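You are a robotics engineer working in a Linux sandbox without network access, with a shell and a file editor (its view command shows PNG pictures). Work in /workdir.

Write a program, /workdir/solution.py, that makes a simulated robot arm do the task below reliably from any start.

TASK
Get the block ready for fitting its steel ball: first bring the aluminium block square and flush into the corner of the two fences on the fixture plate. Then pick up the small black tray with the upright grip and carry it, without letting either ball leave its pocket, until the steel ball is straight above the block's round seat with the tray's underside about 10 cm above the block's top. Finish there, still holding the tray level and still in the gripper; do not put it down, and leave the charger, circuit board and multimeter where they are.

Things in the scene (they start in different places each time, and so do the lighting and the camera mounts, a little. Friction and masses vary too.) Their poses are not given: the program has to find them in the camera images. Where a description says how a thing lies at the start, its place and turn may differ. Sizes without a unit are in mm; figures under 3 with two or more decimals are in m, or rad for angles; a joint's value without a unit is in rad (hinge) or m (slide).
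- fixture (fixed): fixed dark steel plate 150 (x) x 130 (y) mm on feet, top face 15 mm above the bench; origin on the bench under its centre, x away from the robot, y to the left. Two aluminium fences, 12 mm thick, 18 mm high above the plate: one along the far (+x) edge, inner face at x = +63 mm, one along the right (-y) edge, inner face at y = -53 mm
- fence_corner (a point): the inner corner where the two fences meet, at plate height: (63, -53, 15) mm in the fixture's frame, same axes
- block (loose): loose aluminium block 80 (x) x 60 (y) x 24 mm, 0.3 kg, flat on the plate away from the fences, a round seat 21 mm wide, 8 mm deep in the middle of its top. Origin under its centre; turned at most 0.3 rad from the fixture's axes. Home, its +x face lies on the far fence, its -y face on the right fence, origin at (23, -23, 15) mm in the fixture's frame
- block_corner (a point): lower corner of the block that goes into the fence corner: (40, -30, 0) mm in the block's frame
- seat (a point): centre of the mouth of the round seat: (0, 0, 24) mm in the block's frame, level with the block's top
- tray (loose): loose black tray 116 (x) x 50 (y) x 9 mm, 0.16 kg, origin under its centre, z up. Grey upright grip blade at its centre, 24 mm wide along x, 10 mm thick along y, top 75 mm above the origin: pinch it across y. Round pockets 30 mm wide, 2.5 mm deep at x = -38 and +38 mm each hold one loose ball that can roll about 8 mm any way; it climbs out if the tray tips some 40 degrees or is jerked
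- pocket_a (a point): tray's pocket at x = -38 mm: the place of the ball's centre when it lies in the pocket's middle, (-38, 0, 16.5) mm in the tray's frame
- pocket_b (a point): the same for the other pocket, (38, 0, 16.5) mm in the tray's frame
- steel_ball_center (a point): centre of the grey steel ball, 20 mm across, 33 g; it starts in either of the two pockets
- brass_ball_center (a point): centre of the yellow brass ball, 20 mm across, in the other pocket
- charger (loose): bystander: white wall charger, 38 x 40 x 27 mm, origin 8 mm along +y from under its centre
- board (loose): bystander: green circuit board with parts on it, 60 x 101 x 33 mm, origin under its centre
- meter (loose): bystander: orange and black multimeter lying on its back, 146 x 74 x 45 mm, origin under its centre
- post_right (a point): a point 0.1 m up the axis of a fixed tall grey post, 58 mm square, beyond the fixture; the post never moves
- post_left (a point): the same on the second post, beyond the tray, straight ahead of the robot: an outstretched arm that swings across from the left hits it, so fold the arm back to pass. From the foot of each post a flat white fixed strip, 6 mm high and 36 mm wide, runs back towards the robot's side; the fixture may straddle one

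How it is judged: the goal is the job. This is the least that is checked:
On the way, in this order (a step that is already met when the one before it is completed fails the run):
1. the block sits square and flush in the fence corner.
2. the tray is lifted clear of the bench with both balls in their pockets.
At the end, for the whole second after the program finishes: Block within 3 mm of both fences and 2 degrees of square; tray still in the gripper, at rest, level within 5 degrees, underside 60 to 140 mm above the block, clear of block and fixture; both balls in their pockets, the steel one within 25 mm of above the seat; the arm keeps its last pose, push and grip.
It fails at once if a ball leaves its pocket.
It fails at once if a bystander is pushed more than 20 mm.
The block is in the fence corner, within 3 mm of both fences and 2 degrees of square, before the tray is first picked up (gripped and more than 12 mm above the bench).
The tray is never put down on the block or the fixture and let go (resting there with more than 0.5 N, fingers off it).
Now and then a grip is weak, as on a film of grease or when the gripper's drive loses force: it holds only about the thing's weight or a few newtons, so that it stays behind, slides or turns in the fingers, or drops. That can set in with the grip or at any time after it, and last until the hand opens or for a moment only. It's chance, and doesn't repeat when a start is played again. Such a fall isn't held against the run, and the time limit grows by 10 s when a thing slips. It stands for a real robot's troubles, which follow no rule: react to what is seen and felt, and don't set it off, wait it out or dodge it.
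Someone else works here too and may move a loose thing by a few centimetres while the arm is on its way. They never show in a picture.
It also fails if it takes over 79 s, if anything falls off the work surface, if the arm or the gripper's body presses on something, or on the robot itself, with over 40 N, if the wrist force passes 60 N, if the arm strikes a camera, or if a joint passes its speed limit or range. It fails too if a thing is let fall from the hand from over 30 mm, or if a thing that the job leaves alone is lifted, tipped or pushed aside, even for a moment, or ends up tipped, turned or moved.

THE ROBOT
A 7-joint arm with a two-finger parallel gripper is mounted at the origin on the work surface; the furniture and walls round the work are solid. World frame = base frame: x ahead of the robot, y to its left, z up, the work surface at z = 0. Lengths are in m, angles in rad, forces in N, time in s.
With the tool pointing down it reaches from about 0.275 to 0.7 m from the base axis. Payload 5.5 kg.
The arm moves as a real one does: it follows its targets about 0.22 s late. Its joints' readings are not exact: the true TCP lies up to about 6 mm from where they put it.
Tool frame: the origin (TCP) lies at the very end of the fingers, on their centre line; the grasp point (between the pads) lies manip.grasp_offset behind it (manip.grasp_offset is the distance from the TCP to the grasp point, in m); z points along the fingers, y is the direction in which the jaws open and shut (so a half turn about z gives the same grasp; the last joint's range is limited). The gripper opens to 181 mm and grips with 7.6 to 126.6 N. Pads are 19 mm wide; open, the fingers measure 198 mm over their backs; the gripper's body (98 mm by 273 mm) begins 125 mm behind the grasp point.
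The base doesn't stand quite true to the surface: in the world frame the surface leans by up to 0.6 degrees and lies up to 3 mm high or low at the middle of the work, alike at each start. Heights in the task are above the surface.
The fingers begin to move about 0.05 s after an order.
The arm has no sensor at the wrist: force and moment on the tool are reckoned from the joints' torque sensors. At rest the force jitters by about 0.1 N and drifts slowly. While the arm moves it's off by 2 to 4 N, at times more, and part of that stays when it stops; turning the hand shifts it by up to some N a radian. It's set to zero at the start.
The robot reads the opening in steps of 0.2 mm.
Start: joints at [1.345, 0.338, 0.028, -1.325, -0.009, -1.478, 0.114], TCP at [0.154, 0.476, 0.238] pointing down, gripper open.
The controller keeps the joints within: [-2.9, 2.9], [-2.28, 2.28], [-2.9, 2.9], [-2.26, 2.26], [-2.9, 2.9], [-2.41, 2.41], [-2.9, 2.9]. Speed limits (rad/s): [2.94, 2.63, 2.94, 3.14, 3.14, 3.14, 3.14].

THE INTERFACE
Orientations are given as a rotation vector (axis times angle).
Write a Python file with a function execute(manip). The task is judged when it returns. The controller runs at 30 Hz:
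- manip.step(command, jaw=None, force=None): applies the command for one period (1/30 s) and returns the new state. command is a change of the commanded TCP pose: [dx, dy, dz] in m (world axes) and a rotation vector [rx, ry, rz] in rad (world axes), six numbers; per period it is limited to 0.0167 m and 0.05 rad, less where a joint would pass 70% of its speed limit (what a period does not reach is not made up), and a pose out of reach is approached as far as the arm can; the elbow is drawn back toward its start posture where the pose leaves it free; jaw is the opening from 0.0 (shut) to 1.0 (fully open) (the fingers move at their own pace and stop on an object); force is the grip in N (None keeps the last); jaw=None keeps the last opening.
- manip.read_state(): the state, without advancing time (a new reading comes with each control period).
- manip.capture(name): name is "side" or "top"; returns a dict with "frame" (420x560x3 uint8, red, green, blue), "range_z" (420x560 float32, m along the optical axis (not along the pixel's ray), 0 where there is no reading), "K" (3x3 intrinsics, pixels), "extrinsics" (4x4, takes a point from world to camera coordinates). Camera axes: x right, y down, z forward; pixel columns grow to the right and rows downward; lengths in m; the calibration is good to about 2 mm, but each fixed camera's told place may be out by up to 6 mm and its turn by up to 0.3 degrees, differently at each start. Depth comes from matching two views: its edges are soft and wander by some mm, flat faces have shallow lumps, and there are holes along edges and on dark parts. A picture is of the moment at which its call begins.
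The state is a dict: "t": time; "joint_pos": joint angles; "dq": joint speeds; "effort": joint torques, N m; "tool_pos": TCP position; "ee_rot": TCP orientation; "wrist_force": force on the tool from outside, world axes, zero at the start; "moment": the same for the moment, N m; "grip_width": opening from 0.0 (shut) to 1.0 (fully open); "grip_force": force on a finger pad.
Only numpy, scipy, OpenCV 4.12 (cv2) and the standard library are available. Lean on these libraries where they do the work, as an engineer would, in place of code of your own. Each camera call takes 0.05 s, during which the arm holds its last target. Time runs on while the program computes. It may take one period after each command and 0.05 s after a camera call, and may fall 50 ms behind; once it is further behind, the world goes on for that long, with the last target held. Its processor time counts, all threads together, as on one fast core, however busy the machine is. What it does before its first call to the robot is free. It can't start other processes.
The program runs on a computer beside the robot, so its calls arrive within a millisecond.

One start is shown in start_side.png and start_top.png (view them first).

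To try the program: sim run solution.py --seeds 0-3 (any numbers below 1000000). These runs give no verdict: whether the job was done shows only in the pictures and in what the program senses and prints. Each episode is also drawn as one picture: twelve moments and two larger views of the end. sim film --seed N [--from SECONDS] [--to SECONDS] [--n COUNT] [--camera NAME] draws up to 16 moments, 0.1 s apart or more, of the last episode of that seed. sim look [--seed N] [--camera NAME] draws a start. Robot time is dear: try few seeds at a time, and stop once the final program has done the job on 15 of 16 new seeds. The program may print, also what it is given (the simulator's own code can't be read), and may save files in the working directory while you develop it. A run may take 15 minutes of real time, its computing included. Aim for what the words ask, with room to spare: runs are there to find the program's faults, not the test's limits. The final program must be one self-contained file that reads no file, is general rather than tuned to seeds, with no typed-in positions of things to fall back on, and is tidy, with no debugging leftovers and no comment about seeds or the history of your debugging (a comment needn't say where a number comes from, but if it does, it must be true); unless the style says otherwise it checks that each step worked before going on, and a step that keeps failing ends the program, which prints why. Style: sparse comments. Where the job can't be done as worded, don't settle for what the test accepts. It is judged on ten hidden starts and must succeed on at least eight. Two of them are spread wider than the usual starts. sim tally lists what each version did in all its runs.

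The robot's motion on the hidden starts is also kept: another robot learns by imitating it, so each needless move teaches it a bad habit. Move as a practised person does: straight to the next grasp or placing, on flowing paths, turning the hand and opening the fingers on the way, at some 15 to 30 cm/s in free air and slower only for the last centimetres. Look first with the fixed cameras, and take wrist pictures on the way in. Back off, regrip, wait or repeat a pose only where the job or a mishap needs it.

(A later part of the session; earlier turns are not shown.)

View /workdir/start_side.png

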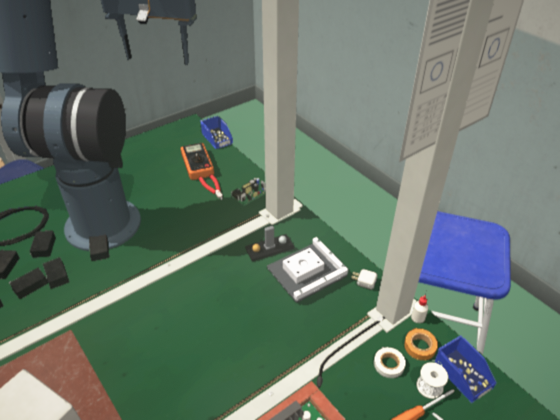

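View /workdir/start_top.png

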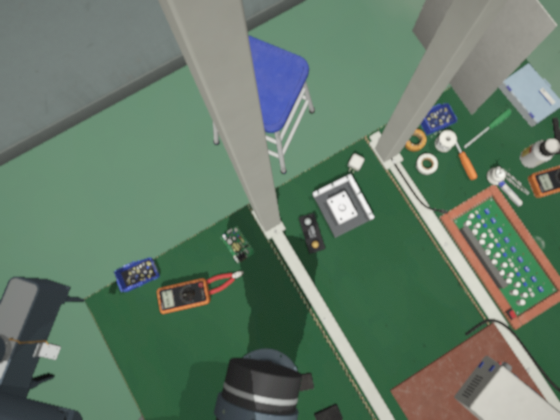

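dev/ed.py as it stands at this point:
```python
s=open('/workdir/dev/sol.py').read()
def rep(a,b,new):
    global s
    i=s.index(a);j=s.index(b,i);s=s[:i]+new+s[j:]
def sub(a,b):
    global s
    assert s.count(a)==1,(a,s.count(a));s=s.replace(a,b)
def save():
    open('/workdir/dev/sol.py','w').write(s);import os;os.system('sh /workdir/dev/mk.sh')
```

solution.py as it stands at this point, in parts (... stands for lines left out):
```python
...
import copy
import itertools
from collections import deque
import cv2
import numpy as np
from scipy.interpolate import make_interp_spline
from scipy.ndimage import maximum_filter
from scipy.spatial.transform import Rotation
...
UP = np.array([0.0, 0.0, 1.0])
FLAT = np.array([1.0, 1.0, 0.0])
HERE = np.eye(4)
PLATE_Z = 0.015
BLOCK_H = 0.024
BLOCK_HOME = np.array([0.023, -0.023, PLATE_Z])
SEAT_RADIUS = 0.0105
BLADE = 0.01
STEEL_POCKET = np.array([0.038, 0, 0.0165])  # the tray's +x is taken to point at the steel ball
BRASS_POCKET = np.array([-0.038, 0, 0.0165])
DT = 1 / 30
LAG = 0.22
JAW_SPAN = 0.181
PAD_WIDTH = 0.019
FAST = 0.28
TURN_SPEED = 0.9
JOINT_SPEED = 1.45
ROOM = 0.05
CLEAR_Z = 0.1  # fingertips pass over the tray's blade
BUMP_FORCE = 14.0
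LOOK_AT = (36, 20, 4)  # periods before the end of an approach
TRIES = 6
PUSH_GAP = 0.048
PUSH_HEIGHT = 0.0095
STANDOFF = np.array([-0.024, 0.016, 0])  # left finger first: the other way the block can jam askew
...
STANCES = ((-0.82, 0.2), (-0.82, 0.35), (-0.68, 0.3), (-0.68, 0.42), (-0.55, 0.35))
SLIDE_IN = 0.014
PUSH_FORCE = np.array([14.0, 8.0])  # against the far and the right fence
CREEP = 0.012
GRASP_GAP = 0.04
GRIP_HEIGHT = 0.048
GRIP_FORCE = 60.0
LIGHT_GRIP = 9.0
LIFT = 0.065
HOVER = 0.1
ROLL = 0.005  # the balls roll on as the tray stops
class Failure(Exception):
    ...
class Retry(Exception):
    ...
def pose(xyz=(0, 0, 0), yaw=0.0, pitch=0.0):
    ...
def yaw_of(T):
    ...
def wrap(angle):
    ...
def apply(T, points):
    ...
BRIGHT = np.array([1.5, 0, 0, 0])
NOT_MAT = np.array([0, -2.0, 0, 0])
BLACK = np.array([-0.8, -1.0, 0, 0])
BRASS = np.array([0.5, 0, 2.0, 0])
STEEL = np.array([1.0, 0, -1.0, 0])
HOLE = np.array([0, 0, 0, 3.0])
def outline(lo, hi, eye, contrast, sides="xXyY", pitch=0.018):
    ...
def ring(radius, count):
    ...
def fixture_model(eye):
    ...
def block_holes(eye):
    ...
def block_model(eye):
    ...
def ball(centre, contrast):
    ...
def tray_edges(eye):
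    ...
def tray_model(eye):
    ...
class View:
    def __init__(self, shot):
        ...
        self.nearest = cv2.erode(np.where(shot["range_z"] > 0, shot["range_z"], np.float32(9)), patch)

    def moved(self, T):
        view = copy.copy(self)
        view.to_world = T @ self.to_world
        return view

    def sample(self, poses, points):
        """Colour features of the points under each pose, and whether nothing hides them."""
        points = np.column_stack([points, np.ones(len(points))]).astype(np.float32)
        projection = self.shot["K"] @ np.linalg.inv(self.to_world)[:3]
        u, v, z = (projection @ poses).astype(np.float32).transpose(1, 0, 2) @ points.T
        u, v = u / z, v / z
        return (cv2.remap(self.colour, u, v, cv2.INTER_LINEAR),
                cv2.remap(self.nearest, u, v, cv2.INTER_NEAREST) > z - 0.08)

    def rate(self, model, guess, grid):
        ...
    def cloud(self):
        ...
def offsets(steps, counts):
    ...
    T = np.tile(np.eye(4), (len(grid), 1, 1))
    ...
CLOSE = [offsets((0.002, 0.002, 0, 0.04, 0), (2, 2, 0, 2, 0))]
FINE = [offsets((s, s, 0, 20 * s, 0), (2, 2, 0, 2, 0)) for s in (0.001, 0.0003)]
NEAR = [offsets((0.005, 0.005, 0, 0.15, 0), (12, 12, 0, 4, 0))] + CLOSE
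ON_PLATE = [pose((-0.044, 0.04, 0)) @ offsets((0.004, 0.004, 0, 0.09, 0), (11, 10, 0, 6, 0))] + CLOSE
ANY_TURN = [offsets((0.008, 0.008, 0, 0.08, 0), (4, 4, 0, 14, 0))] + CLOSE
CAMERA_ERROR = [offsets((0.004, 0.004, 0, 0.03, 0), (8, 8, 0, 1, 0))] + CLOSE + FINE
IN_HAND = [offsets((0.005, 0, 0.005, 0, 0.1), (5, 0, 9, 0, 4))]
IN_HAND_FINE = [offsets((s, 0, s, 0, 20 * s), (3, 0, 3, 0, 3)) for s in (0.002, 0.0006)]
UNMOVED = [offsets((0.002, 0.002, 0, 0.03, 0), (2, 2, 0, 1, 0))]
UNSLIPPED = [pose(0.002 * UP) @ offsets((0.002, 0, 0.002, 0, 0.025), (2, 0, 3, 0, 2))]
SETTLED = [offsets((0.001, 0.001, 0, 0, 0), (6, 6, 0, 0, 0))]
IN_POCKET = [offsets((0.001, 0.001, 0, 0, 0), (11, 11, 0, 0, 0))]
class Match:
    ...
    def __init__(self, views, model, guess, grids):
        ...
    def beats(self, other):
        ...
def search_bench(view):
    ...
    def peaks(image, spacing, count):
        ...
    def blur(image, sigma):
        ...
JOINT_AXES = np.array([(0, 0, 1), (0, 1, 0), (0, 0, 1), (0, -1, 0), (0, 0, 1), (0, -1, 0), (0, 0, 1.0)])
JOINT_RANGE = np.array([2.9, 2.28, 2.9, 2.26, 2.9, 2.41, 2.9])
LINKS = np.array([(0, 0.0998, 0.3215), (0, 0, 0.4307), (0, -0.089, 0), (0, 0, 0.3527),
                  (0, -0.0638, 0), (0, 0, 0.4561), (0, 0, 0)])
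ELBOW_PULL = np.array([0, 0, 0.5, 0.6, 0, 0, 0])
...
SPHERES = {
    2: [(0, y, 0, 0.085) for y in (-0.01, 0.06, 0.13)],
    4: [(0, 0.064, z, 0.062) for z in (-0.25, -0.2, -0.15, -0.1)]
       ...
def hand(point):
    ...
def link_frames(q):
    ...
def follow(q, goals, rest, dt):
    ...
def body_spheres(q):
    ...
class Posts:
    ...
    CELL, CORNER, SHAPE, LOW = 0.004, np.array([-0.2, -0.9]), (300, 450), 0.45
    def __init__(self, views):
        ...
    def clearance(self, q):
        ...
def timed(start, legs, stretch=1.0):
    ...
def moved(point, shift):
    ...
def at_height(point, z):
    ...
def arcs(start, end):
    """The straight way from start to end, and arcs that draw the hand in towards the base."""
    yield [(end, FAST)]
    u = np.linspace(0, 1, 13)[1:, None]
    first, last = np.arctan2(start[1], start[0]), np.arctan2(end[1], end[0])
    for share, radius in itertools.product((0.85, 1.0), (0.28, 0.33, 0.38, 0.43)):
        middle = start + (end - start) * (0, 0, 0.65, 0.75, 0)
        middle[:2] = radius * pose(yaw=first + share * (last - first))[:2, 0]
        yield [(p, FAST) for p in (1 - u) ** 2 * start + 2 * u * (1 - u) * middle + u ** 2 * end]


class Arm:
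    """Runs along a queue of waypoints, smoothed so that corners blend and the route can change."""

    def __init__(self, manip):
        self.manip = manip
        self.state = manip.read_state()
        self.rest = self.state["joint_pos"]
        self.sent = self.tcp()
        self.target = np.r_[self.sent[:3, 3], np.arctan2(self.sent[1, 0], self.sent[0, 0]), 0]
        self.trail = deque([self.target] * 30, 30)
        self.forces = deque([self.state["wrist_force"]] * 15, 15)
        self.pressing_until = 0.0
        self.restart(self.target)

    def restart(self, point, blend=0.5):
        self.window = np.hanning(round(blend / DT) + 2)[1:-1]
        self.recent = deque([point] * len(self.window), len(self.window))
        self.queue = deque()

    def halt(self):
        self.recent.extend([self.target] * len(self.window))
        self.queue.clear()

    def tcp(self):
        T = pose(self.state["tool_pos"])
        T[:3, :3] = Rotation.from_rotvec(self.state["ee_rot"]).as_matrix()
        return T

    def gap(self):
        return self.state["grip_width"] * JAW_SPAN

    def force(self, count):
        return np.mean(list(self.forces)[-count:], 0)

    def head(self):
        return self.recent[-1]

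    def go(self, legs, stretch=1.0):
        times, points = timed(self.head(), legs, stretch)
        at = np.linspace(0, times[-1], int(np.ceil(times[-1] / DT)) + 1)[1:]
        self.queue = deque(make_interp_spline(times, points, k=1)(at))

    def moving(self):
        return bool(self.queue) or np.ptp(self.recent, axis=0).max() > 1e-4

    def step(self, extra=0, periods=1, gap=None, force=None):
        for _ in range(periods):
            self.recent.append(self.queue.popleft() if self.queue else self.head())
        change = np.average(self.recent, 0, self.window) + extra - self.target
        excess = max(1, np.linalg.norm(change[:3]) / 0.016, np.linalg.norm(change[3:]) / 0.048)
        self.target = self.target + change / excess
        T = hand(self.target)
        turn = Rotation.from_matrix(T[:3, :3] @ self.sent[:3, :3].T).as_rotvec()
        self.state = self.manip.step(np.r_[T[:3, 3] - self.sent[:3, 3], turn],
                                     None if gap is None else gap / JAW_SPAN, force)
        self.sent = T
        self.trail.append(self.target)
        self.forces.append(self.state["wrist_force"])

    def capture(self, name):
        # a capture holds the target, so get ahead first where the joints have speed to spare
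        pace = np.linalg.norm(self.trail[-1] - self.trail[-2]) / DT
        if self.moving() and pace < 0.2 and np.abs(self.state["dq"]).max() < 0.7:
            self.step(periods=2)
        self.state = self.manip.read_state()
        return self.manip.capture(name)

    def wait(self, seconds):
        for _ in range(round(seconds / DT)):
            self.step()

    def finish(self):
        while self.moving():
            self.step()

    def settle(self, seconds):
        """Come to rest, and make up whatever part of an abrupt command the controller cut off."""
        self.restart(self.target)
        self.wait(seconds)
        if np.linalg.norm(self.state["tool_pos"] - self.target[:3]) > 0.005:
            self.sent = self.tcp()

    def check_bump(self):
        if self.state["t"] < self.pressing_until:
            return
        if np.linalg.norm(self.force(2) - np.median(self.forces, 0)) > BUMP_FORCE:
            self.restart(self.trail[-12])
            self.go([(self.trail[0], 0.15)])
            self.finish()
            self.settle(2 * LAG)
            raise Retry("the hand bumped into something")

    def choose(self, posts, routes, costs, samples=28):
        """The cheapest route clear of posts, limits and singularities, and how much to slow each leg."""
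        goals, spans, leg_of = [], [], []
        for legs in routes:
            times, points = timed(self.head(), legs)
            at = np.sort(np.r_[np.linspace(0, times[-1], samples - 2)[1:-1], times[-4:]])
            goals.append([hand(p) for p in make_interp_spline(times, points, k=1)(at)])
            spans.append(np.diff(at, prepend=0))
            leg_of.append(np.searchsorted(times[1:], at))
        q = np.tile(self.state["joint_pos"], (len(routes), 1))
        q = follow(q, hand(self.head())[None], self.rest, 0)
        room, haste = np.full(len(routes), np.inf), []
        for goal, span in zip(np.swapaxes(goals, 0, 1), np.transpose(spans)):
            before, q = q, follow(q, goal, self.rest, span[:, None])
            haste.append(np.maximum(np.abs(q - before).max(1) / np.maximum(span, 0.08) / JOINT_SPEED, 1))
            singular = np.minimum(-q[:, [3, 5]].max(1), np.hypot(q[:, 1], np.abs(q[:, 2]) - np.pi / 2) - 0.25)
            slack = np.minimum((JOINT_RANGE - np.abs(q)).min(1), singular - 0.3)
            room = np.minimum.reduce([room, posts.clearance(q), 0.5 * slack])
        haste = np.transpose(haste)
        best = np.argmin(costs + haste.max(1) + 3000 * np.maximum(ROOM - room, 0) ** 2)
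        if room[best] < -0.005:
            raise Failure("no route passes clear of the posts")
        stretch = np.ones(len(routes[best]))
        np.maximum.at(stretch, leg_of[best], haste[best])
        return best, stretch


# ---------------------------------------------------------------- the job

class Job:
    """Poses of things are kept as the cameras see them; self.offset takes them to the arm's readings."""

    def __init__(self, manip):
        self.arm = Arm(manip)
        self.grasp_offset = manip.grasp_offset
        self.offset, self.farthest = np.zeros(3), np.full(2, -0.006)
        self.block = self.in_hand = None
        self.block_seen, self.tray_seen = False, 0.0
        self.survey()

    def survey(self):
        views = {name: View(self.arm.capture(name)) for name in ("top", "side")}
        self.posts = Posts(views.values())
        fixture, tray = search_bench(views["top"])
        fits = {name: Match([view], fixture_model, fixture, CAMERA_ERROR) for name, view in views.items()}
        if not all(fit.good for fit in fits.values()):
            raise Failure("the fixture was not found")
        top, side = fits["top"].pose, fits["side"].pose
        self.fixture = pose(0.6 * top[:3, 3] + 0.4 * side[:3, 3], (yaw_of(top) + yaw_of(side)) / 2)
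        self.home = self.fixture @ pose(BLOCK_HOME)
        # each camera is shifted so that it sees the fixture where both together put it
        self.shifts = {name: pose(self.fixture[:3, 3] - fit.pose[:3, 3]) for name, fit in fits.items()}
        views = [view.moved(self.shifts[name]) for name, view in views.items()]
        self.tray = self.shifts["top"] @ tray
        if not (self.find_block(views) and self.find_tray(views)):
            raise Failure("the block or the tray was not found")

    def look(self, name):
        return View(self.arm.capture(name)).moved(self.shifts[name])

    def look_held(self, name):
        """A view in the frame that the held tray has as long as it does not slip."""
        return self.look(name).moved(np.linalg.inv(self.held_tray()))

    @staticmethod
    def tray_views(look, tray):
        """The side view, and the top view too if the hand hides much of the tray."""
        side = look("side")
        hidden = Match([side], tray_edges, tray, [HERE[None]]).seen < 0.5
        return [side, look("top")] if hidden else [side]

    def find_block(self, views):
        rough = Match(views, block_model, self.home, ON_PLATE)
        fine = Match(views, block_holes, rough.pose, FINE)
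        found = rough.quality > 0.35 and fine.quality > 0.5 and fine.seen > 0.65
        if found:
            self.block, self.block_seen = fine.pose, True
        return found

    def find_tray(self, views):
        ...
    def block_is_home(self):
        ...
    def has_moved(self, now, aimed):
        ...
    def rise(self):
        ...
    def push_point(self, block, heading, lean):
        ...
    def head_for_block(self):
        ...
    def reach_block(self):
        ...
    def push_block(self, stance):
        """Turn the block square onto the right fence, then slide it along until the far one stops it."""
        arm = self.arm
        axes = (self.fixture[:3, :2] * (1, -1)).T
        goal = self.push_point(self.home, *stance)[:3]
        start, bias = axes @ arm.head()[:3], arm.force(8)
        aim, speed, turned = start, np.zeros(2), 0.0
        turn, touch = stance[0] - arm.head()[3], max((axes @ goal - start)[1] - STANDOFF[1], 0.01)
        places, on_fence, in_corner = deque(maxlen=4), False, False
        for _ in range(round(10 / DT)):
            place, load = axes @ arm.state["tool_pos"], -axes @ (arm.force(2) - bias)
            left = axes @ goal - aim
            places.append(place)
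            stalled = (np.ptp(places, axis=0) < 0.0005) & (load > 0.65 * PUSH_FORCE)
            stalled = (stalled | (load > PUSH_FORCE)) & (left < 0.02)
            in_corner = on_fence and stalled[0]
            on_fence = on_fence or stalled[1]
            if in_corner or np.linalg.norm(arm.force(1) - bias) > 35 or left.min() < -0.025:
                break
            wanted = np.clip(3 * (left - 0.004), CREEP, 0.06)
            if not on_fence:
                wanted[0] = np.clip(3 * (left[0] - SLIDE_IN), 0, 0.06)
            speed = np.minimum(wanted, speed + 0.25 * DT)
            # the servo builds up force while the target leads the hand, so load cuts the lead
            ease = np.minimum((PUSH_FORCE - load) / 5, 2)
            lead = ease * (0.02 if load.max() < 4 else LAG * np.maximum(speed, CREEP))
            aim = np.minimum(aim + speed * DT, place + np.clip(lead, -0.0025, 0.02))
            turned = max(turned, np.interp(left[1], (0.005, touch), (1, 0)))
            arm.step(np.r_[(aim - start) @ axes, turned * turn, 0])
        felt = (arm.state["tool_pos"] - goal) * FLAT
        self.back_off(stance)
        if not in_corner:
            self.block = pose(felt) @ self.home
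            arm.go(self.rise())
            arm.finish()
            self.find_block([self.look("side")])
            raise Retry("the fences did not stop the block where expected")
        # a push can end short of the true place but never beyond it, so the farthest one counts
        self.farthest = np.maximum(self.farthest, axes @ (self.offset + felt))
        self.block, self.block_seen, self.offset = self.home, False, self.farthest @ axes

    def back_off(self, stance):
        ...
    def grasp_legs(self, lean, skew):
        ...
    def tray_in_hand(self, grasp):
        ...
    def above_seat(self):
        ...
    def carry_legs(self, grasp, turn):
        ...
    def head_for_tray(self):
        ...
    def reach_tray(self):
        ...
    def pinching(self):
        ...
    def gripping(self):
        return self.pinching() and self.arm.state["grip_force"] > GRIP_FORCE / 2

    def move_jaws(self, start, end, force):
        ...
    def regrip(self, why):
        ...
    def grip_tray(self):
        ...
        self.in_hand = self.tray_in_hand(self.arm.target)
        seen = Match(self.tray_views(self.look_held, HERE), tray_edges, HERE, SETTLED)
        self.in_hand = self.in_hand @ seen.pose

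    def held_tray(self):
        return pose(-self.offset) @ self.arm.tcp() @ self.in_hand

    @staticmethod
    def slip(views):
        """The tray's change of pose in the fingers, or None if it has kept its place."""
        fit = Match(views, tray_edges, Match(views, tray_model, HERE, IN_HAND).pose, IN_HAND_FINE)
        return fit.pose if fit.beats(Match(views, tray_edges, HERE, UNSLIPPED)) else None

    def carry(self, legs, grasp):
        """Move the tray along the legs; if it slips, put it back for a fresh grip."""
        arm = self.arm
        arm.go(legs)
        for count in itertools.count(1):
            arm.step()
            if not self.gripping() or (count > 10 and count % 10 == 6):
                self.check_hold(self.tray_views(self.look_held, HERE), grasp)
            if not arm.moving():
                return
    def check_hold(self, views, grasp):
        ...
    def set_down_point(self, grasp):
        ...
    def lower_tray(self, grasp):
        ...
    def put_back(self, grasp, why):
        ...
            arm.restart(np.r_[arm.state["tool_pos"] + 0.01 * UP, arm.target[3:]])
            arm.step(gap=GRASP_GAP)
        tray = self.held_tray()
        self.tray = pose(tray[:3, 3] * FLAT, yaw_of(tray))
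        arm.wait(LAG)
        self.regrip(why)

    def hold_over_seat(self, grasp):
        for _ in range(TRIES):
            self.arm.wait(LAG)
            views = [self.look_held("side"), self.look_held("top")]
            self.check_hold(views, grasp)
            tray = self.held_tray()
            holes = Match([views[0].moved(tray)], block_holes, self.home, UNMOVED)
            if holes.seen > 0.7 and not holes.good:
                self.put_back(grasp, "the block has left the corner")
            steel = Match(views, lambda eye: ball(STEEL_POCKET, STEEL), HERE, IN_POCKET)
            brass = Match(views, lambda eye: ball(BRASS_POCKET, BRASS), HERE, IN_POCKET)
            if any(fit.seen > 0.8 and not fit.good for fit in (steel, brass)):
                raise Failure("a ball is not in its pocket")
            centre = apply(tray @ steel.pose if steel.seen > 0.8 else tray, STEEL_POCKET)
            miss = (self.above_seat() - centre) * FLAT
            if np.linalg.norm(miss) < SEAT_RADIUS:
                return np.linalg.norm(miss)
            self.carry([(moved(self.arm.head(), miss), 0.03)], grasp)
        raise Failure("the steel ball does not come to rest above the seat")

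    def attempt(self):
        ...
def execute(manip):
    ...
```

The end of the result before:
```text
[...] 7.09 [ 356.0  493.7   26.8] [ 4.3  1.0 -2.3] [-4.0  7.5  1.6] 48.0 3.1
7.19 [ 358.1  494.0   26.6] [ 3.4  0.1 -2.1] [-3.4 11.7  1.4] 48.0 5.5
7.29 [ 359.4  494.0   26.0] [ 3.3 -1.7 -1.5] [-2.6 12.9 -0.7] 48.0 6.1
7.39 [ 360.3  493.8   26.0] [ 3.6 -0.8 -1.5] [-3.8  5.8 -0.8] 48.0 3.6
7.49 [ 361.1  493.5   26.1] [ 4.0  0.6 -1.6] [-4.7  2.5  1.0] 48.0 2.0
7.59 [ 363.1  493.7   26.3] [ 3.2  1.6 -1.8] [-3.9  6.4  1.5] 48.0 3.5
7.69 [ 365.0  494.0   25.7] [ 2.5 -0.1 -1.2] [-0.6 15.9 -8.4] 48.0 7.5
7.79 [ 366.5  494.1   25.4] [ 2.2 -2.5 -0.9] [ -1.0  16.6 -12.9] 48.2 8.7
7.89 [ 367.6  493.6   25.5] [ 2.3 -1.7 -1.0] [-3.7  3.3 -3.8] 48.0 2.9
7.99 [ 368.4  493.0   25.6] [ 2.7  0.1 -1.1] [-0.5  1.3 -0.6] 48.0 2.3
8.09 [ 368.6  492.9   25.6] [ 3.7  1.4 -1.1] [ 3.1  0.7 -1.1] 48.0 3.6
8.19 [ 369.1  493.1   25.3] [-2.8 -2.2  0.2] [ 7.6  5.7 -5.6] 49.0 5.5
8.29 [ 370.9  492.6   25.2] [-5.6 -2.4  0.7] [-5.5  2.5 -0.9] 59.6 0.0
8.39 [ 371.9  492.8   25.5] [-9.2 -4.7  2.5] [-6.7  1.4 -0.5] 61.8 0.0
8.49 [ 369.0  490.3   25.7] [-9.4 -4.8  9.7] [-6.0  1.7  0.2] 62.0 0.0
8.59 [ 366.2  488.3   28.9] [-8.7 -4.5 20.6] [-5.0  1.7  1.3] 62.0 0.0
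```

```bash
cd /workdir/dev; python3 - <<'E'
from ed import *
sub("np.clip(lead, -0.0025, 0.02)","np.clip(lead, -0.0016, 0.02)")
sub("""        self.pressing_until = 0.0
""","""        self.grips = deque([0.0], 6)
        self.pressing_until = 0.0
""")
sub("""        self.forces.append(self.state["wrist_force"])
""","""        self.forces.append(self.state["wrist_force"])
        self.grips.append(self.state["grip_force"])
""")
sub("""self.pinching() and self.arm.state["grip_force"] > GRIP_FORCE / 2""","""self.pinching() and max(self.arm.grips) > GRIP_FORCE / 2""")
save()
E
OMP_NUM_THREADS=1 python3 toy.py sol "sol.STANCES[:3]"; cd ..; sim run solution.py --seeds 210-213
```

```text
None (-0.82, 0.2) bad [0 0 0 0] retry 0 skew [] t 3.6 peak 20 felt err [-9.2 -1.6  0.3  2.6]
None (-0.82, 0.35) bad [0 1 0 0] retry 0 skew [2.5] t 3.6 peak 18 felt err [-8.7 -1.7  0.3  2.6]
None (-0.68, 0.3) bad [0 2 1 4] retry 1 skew [ 1.5  5.   4.4 16.   1.7  4.6  1.3] t 3.5 peak 44 felt err [-8.6 -2.9  0.3  2.6]
seed 210: ran (16.26 s, 0.21 s of it while the program computed)
  peaks (forces smoothed over 0.04 s; joint_speed as a share of its limit): {'wrist_N': 18.25, 'joint_speed': 0.38}
  printed:
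    Done: block seen 1.3 mm and 0.7 degrees from home, steel ball 4.0 mm from above the seat.
seed 211: ran (15.49 s, 0.11 s of it while the program computed)
  peaks (forces smoothed over 0.04 s; joint_speed as a share of its limit): {'wrist_N': 20.68, 'joint_speed': 0.45}
  printed:
    Done: block seen 1.2 mm and 0.3 degrees from home, steel ball 4.5 mm from above the seat.
seed 212: ran (15.73 s, 0.2 s of it while the program computed)
  peaks (forces smoothed over 0.04 s; joint_speed as a share of its limit): {'wrist_N': 24.56, 'joint_speed': 0.44}
  printed:
    Done: block seen 1.3 mm and 0.0 degrees from home, steel ball 2.9 mm from above the seat.
seed 213: ran (15.72 s, 0.2 s of it while the program computed)
  peaks (forces smoothed over 0.04 s; joint_speed as a share of its limit): {'wrist_N': 21.45, 'joint_speed': 0.4}
  printed:
    Done: block seen 1.0 mm and 0.0 degrees from home, steel ball 3.3 mm from above the seat.
seed 210 drawn, picture: /workdir/pics/film_45_210.png
seed 211 drawn, picture: /workdir/pics/film_45_211.png
seed 212 drawn, picture: /workdir/pics/film_45_212.png
seed 213 drawn, picture: /workdir/pics/film_45_213.png
4 run
```

View /workdir/pics/film_45_210.png

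```bash
cd /workdir; sim run solution.py --seeds 214-217
```

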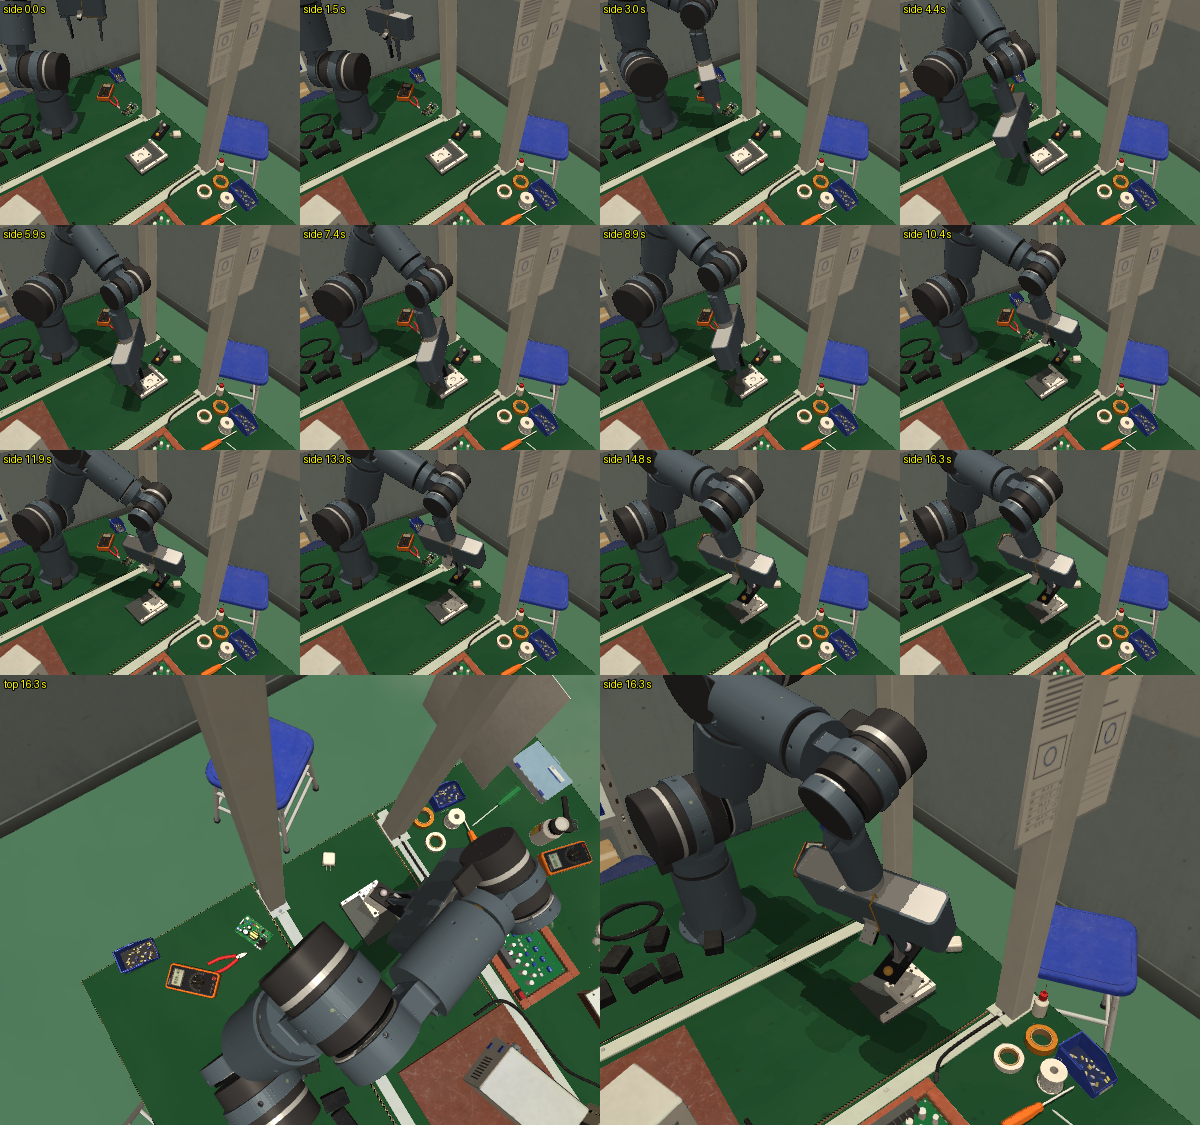

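```text
seed 214: ran (15.6 s, 0.18 s of it while the program computed)
  peaks (forces smoothed over 0.04 s; joint_speed as a share of its limit): {'wrist_N': 18.6, 'joint_speed': 0.35}
  printed:
    Done: block seen 1.3 mm and 0.0 degrees from home, steel ball 6.0 mm from above the seat.
seed 215: ran (16.65 s, 0.3 s of it while the program computed)
  peaks (forces smoothed over 0.04 s; joint_speed as a share of its limit): {'wrist_N': 19.62, 'joint_speed': 0.39}
  printed:
    Done: block seen 0.4 mm and 0.3 degrees from home, steel ball 8.5 mm from above the seat.
seed 216: ran (14.55 s, 0.15 s of it while the program computed)
  peaks (forces smoothed over 0.04 s; joint_speed as a share of its limit): {'wrist_N': 21.43, 'joint_speed': 0.43}
  printed:
    Done: block seen 0.9 mm and 0.3 degrees from home, steel ball 4.9 mm from above the seat.
seed 217: ran (15.79 s, 0.19 s of it while the program computed)
  peaks (forces smoothed over 0.04 s; joint_speed as a share of its limit): {'wrist_N': 23.15, 'joint_speed': 0.41}
  printed:
    Stopped: a ball is not in its pocket
seed 214 drawn, picture: /workdir/pics/film_49_214.png
seed 215 drawn, picture: /workdir/pics/film_49_215.png
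seed 216 drawn, picture: /workdir/pics/film_49_216.png
seed 217 drawn, picture: /workdir/pics/film_49_217.png
4 run
```

View /workdir/pics/film_49_217.png

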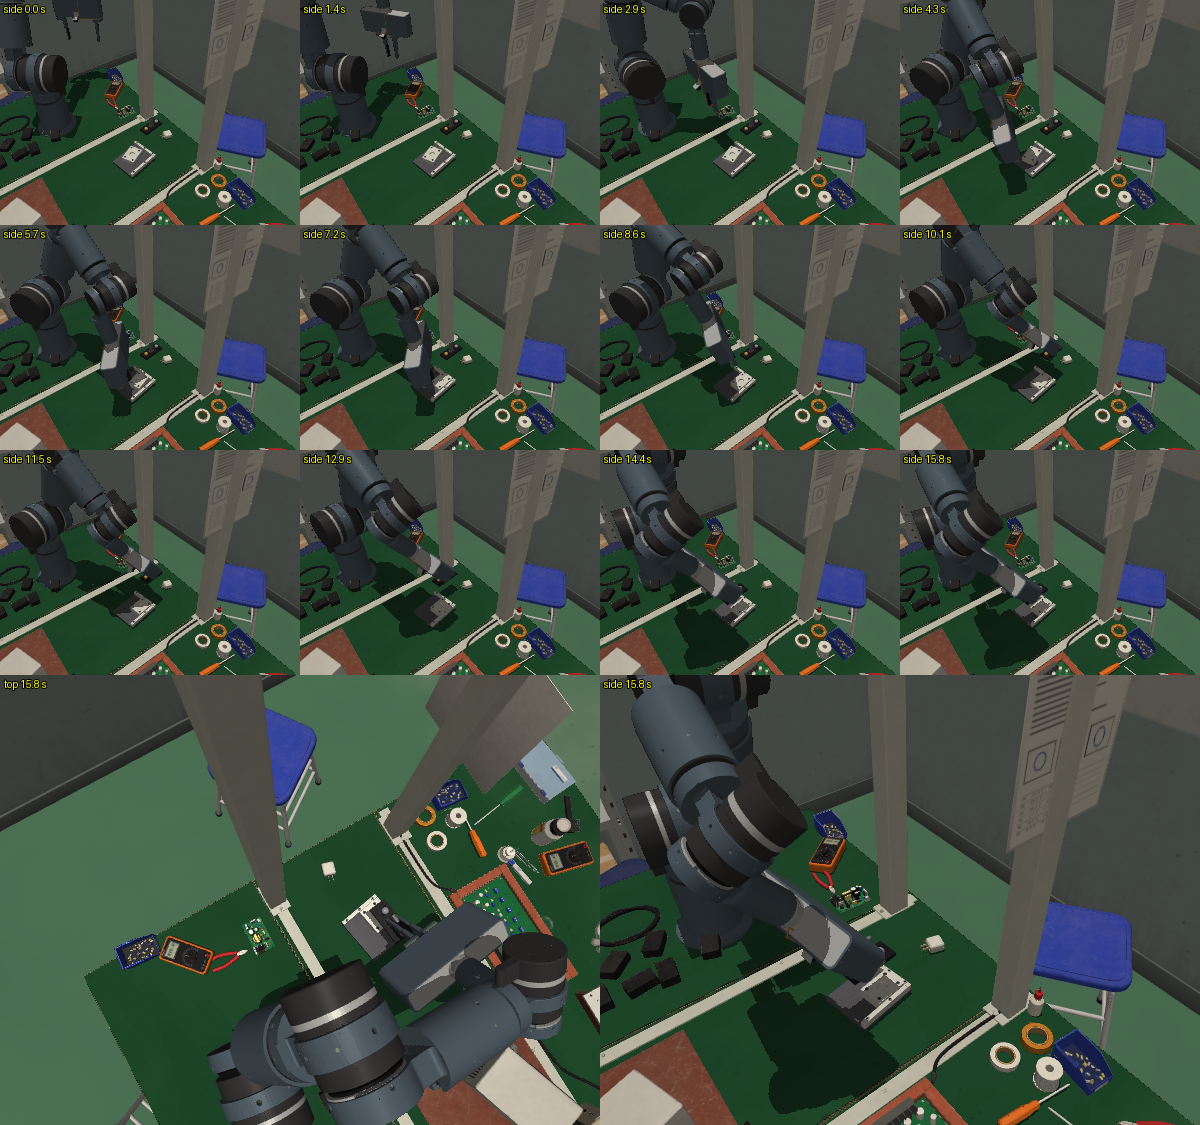

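```bash
cd /workdir; sim run dev/run.py --seeds 217 | tail -14; cd dev; python3 - <<'E'
import pickle,glob,numpy as np,cv2
from sol import *
log,caps=pickle.load(open(sorted(glob.glob('logs/*'))[-1],'rb'))
ims=[]
for n,s,c in caps[-2:]:
    p=c['K']@apply(c['extrinsics'],s['tool_pos']-[0,0,.02]);u,v=(p[:2]/p[2]).round().astype(int)
    z=c['range_z'].astype(np.float32)[v-40:v+40,u-40:u+40];d=cv2.applyColorMap(np.uint8(np.clip((z-p[2]+.15)/.3,0,1)*255),cv2.COLORMAP_JET);d[z==0]=0
    ims.append(np.hstack([cv2.resize(a,None,fx=7,fy=7,interpolation=0) for a in (cv2.convertScaleAbs(c['frame'][v-40:v+40,u-40:u+40,::-1],alpha=1.8),d)]))
cv2.imwrite('a.png',np.vstack(ims))
E
```

View /workdir/dev/a.png

```text
    10.04 B q 0.63 0.91 seen 1.00 moved 0.5 [1.  0.7] -0.7
    10.04 T q 0.45 0.38 seen 1.07 gain 0.00 [ 0.3 -0.4] -0.8
    grip [-1. -3.  0.] 0.42930880448092584 1.0454545454545454
       H q 0.44 seen 1.05 gain 0.01 [ 1.2  0.  -0.6] -0.7 ['0.05', '0.17', '0.08']
       H q 0.46 seen 1.16 gain 0.01 [2.6 0.  0.8] -1.6 ['0.08', '0.22', '0.12']
       H q 0.42 seen 1.23 gain 0.00 [2.  0.  2.4] -0.7 ['0.05', '0.29', '0.10']
       H q 0.36 seen 1.16 gain 0.01 [0. 0. 1.] 1.4 ['0.03', '0.21', '0.10']
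       H q 0.28 seen 1.30 gain 0.01 [1.4 0.  1. ] 0.0 ['0.03', '0.19', '0.08']
       H q 0.62 seen 0.50 gain 0.01 [-0.6  0.   3. ] 0.7 ['0.04', '0.30', '0.14']
       H q 0.35 seen 1.39 gain 0.00 [-0.6  0.   1.4] 0.7 ['0.06', '0.29', '0.13']
    Stopped: a ball is not in its pocket
    /workdir/dev/logs/222135437.pkl
seed 217 drawn, picture: /workdir/pics/film_50_217.png
1 run
```

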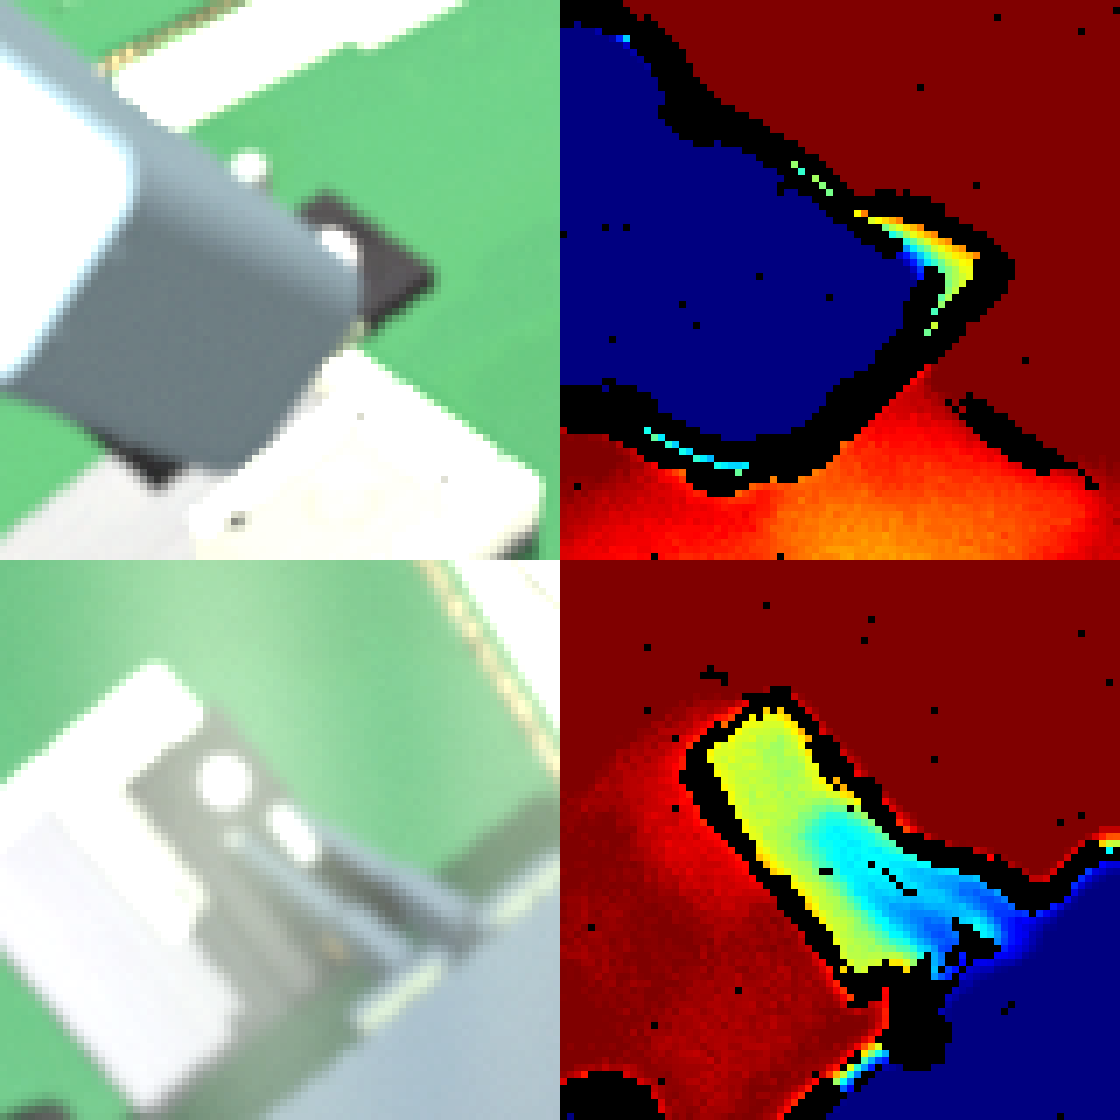

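```bash
cd /workdir/dev; python3 - <<'E'
from ed import *
sub("def sample(self, poses, points):","def sample(self, poses, points, margin=0.08):")
sub("cv2.INTER_NEAREST) > z - 0.08)","cv2.INTER_NEAREST) > z - margin)")
rep("            steel = Match(views, lambda eye","            if np.linalg.norm(miss) < SEAT_RADIUS","""            self.find_ball(views, BRASS_POCKET, BRASS)
            miss = (self.above_seat() - apply(tray, self.find_ball(views, STEEL_POCKET, STEEL))) * FLAT
            print('holes %.2f %.2f'%(holes.quality,holes.seen), 'miss', miss, tray[2,3])  #D
""")
sub("    def hold_over_seat(self, grasp):","""    @staticmethod
    def find_ball(views, pocket, colour):
        \"\"\"A ball's centre in the tray's frame, or its pocket's middle if the hand hides it.\"\"\"
        fit = Match(views, lambda eye: ball(pocket, colour), HERE, IN_POCKET)
        in_view = any(view.sample(HERE[None], pocket + ring(0.01, 8), 0.035)[1].all() for view in views)
        print('ball %.2f %.2f'%(fit.quality,fit.seen), in_view)  #D
        if in_view and not fit.good:
            raise Failure("a ball is not in its pocket")
        return apply(fit.pose, pocket) if fit.good and fit.seen > 0.8 else pocket

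    def hold_over_seat(self, grasp):""")
save()
E
cat replay.py; ls logs
```

```text
import sys,pickle,glob,importlib;sys.path.insert(0,'.')
import sol;from sol import *
np.set_printoptions(precision=4,suppress=True,linewidth=200)
def tcp(s):
    T=pose(s['tool_pos']);T[:3,:3]=Rotation.from_rotvec(s['ee_rot']).as_matrix();return T
D={'218790029':(.0115,.0034),'218781310':(.0077,.0025),'218779284':(.004,-.0008),'218787948':(.0056,.0017)}
for k,fe in D.items():
    log,caps=pickle.load(open('logs/%s.pkl'%k,'rb'))
    for c in caps:c[2]['range_z']=c[2]['range_z'].astype('f')
    class M:
        grasp_offset=.0115;i=0
        def read_state(s):return caps[s.i][1]
        def capture(s,n):s.i+=1;return caps[s.i-1][2]
    j=Job(M());j.offset=(j.fixture[:3,:2]*(1,-1))@fe
    cs=[c for c in caps if c[1]['grip_force']>40];gs=[];
    for c in cs:
        if c[0]=='side':gs.append([c])
        else: gs[-1].append(c)
    T=tcp(cs[0][1]);j.in_hand=j.tray_in_hand(np.r_[T[:3,3],np.arctan2(T[1,0],T[0,0]),np.arcsin(T[2,0])])
    V=lambda g:[View(c).moved(np.linalg.inv(pose(-j.offset)@tcp(s)@j.in_hand)@j.shifts[n]) for n,s,c in g]
    m=Match(V(gs[0]),tray_edges,HERE,SETTLED);print(m.pose[:3,3]);j.in_hand=j.in_hand@m.pose
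    for g in gs[1:]: j.slip(V(g))
219972777.pkl
220018017.pkl
220081943.pkl
220225091.pkl
220228233.pkl
220232793.pkl
221852088.pkl
221862257.pkl
221862272.pkl
221894670.pkl
222135437.pkl
```

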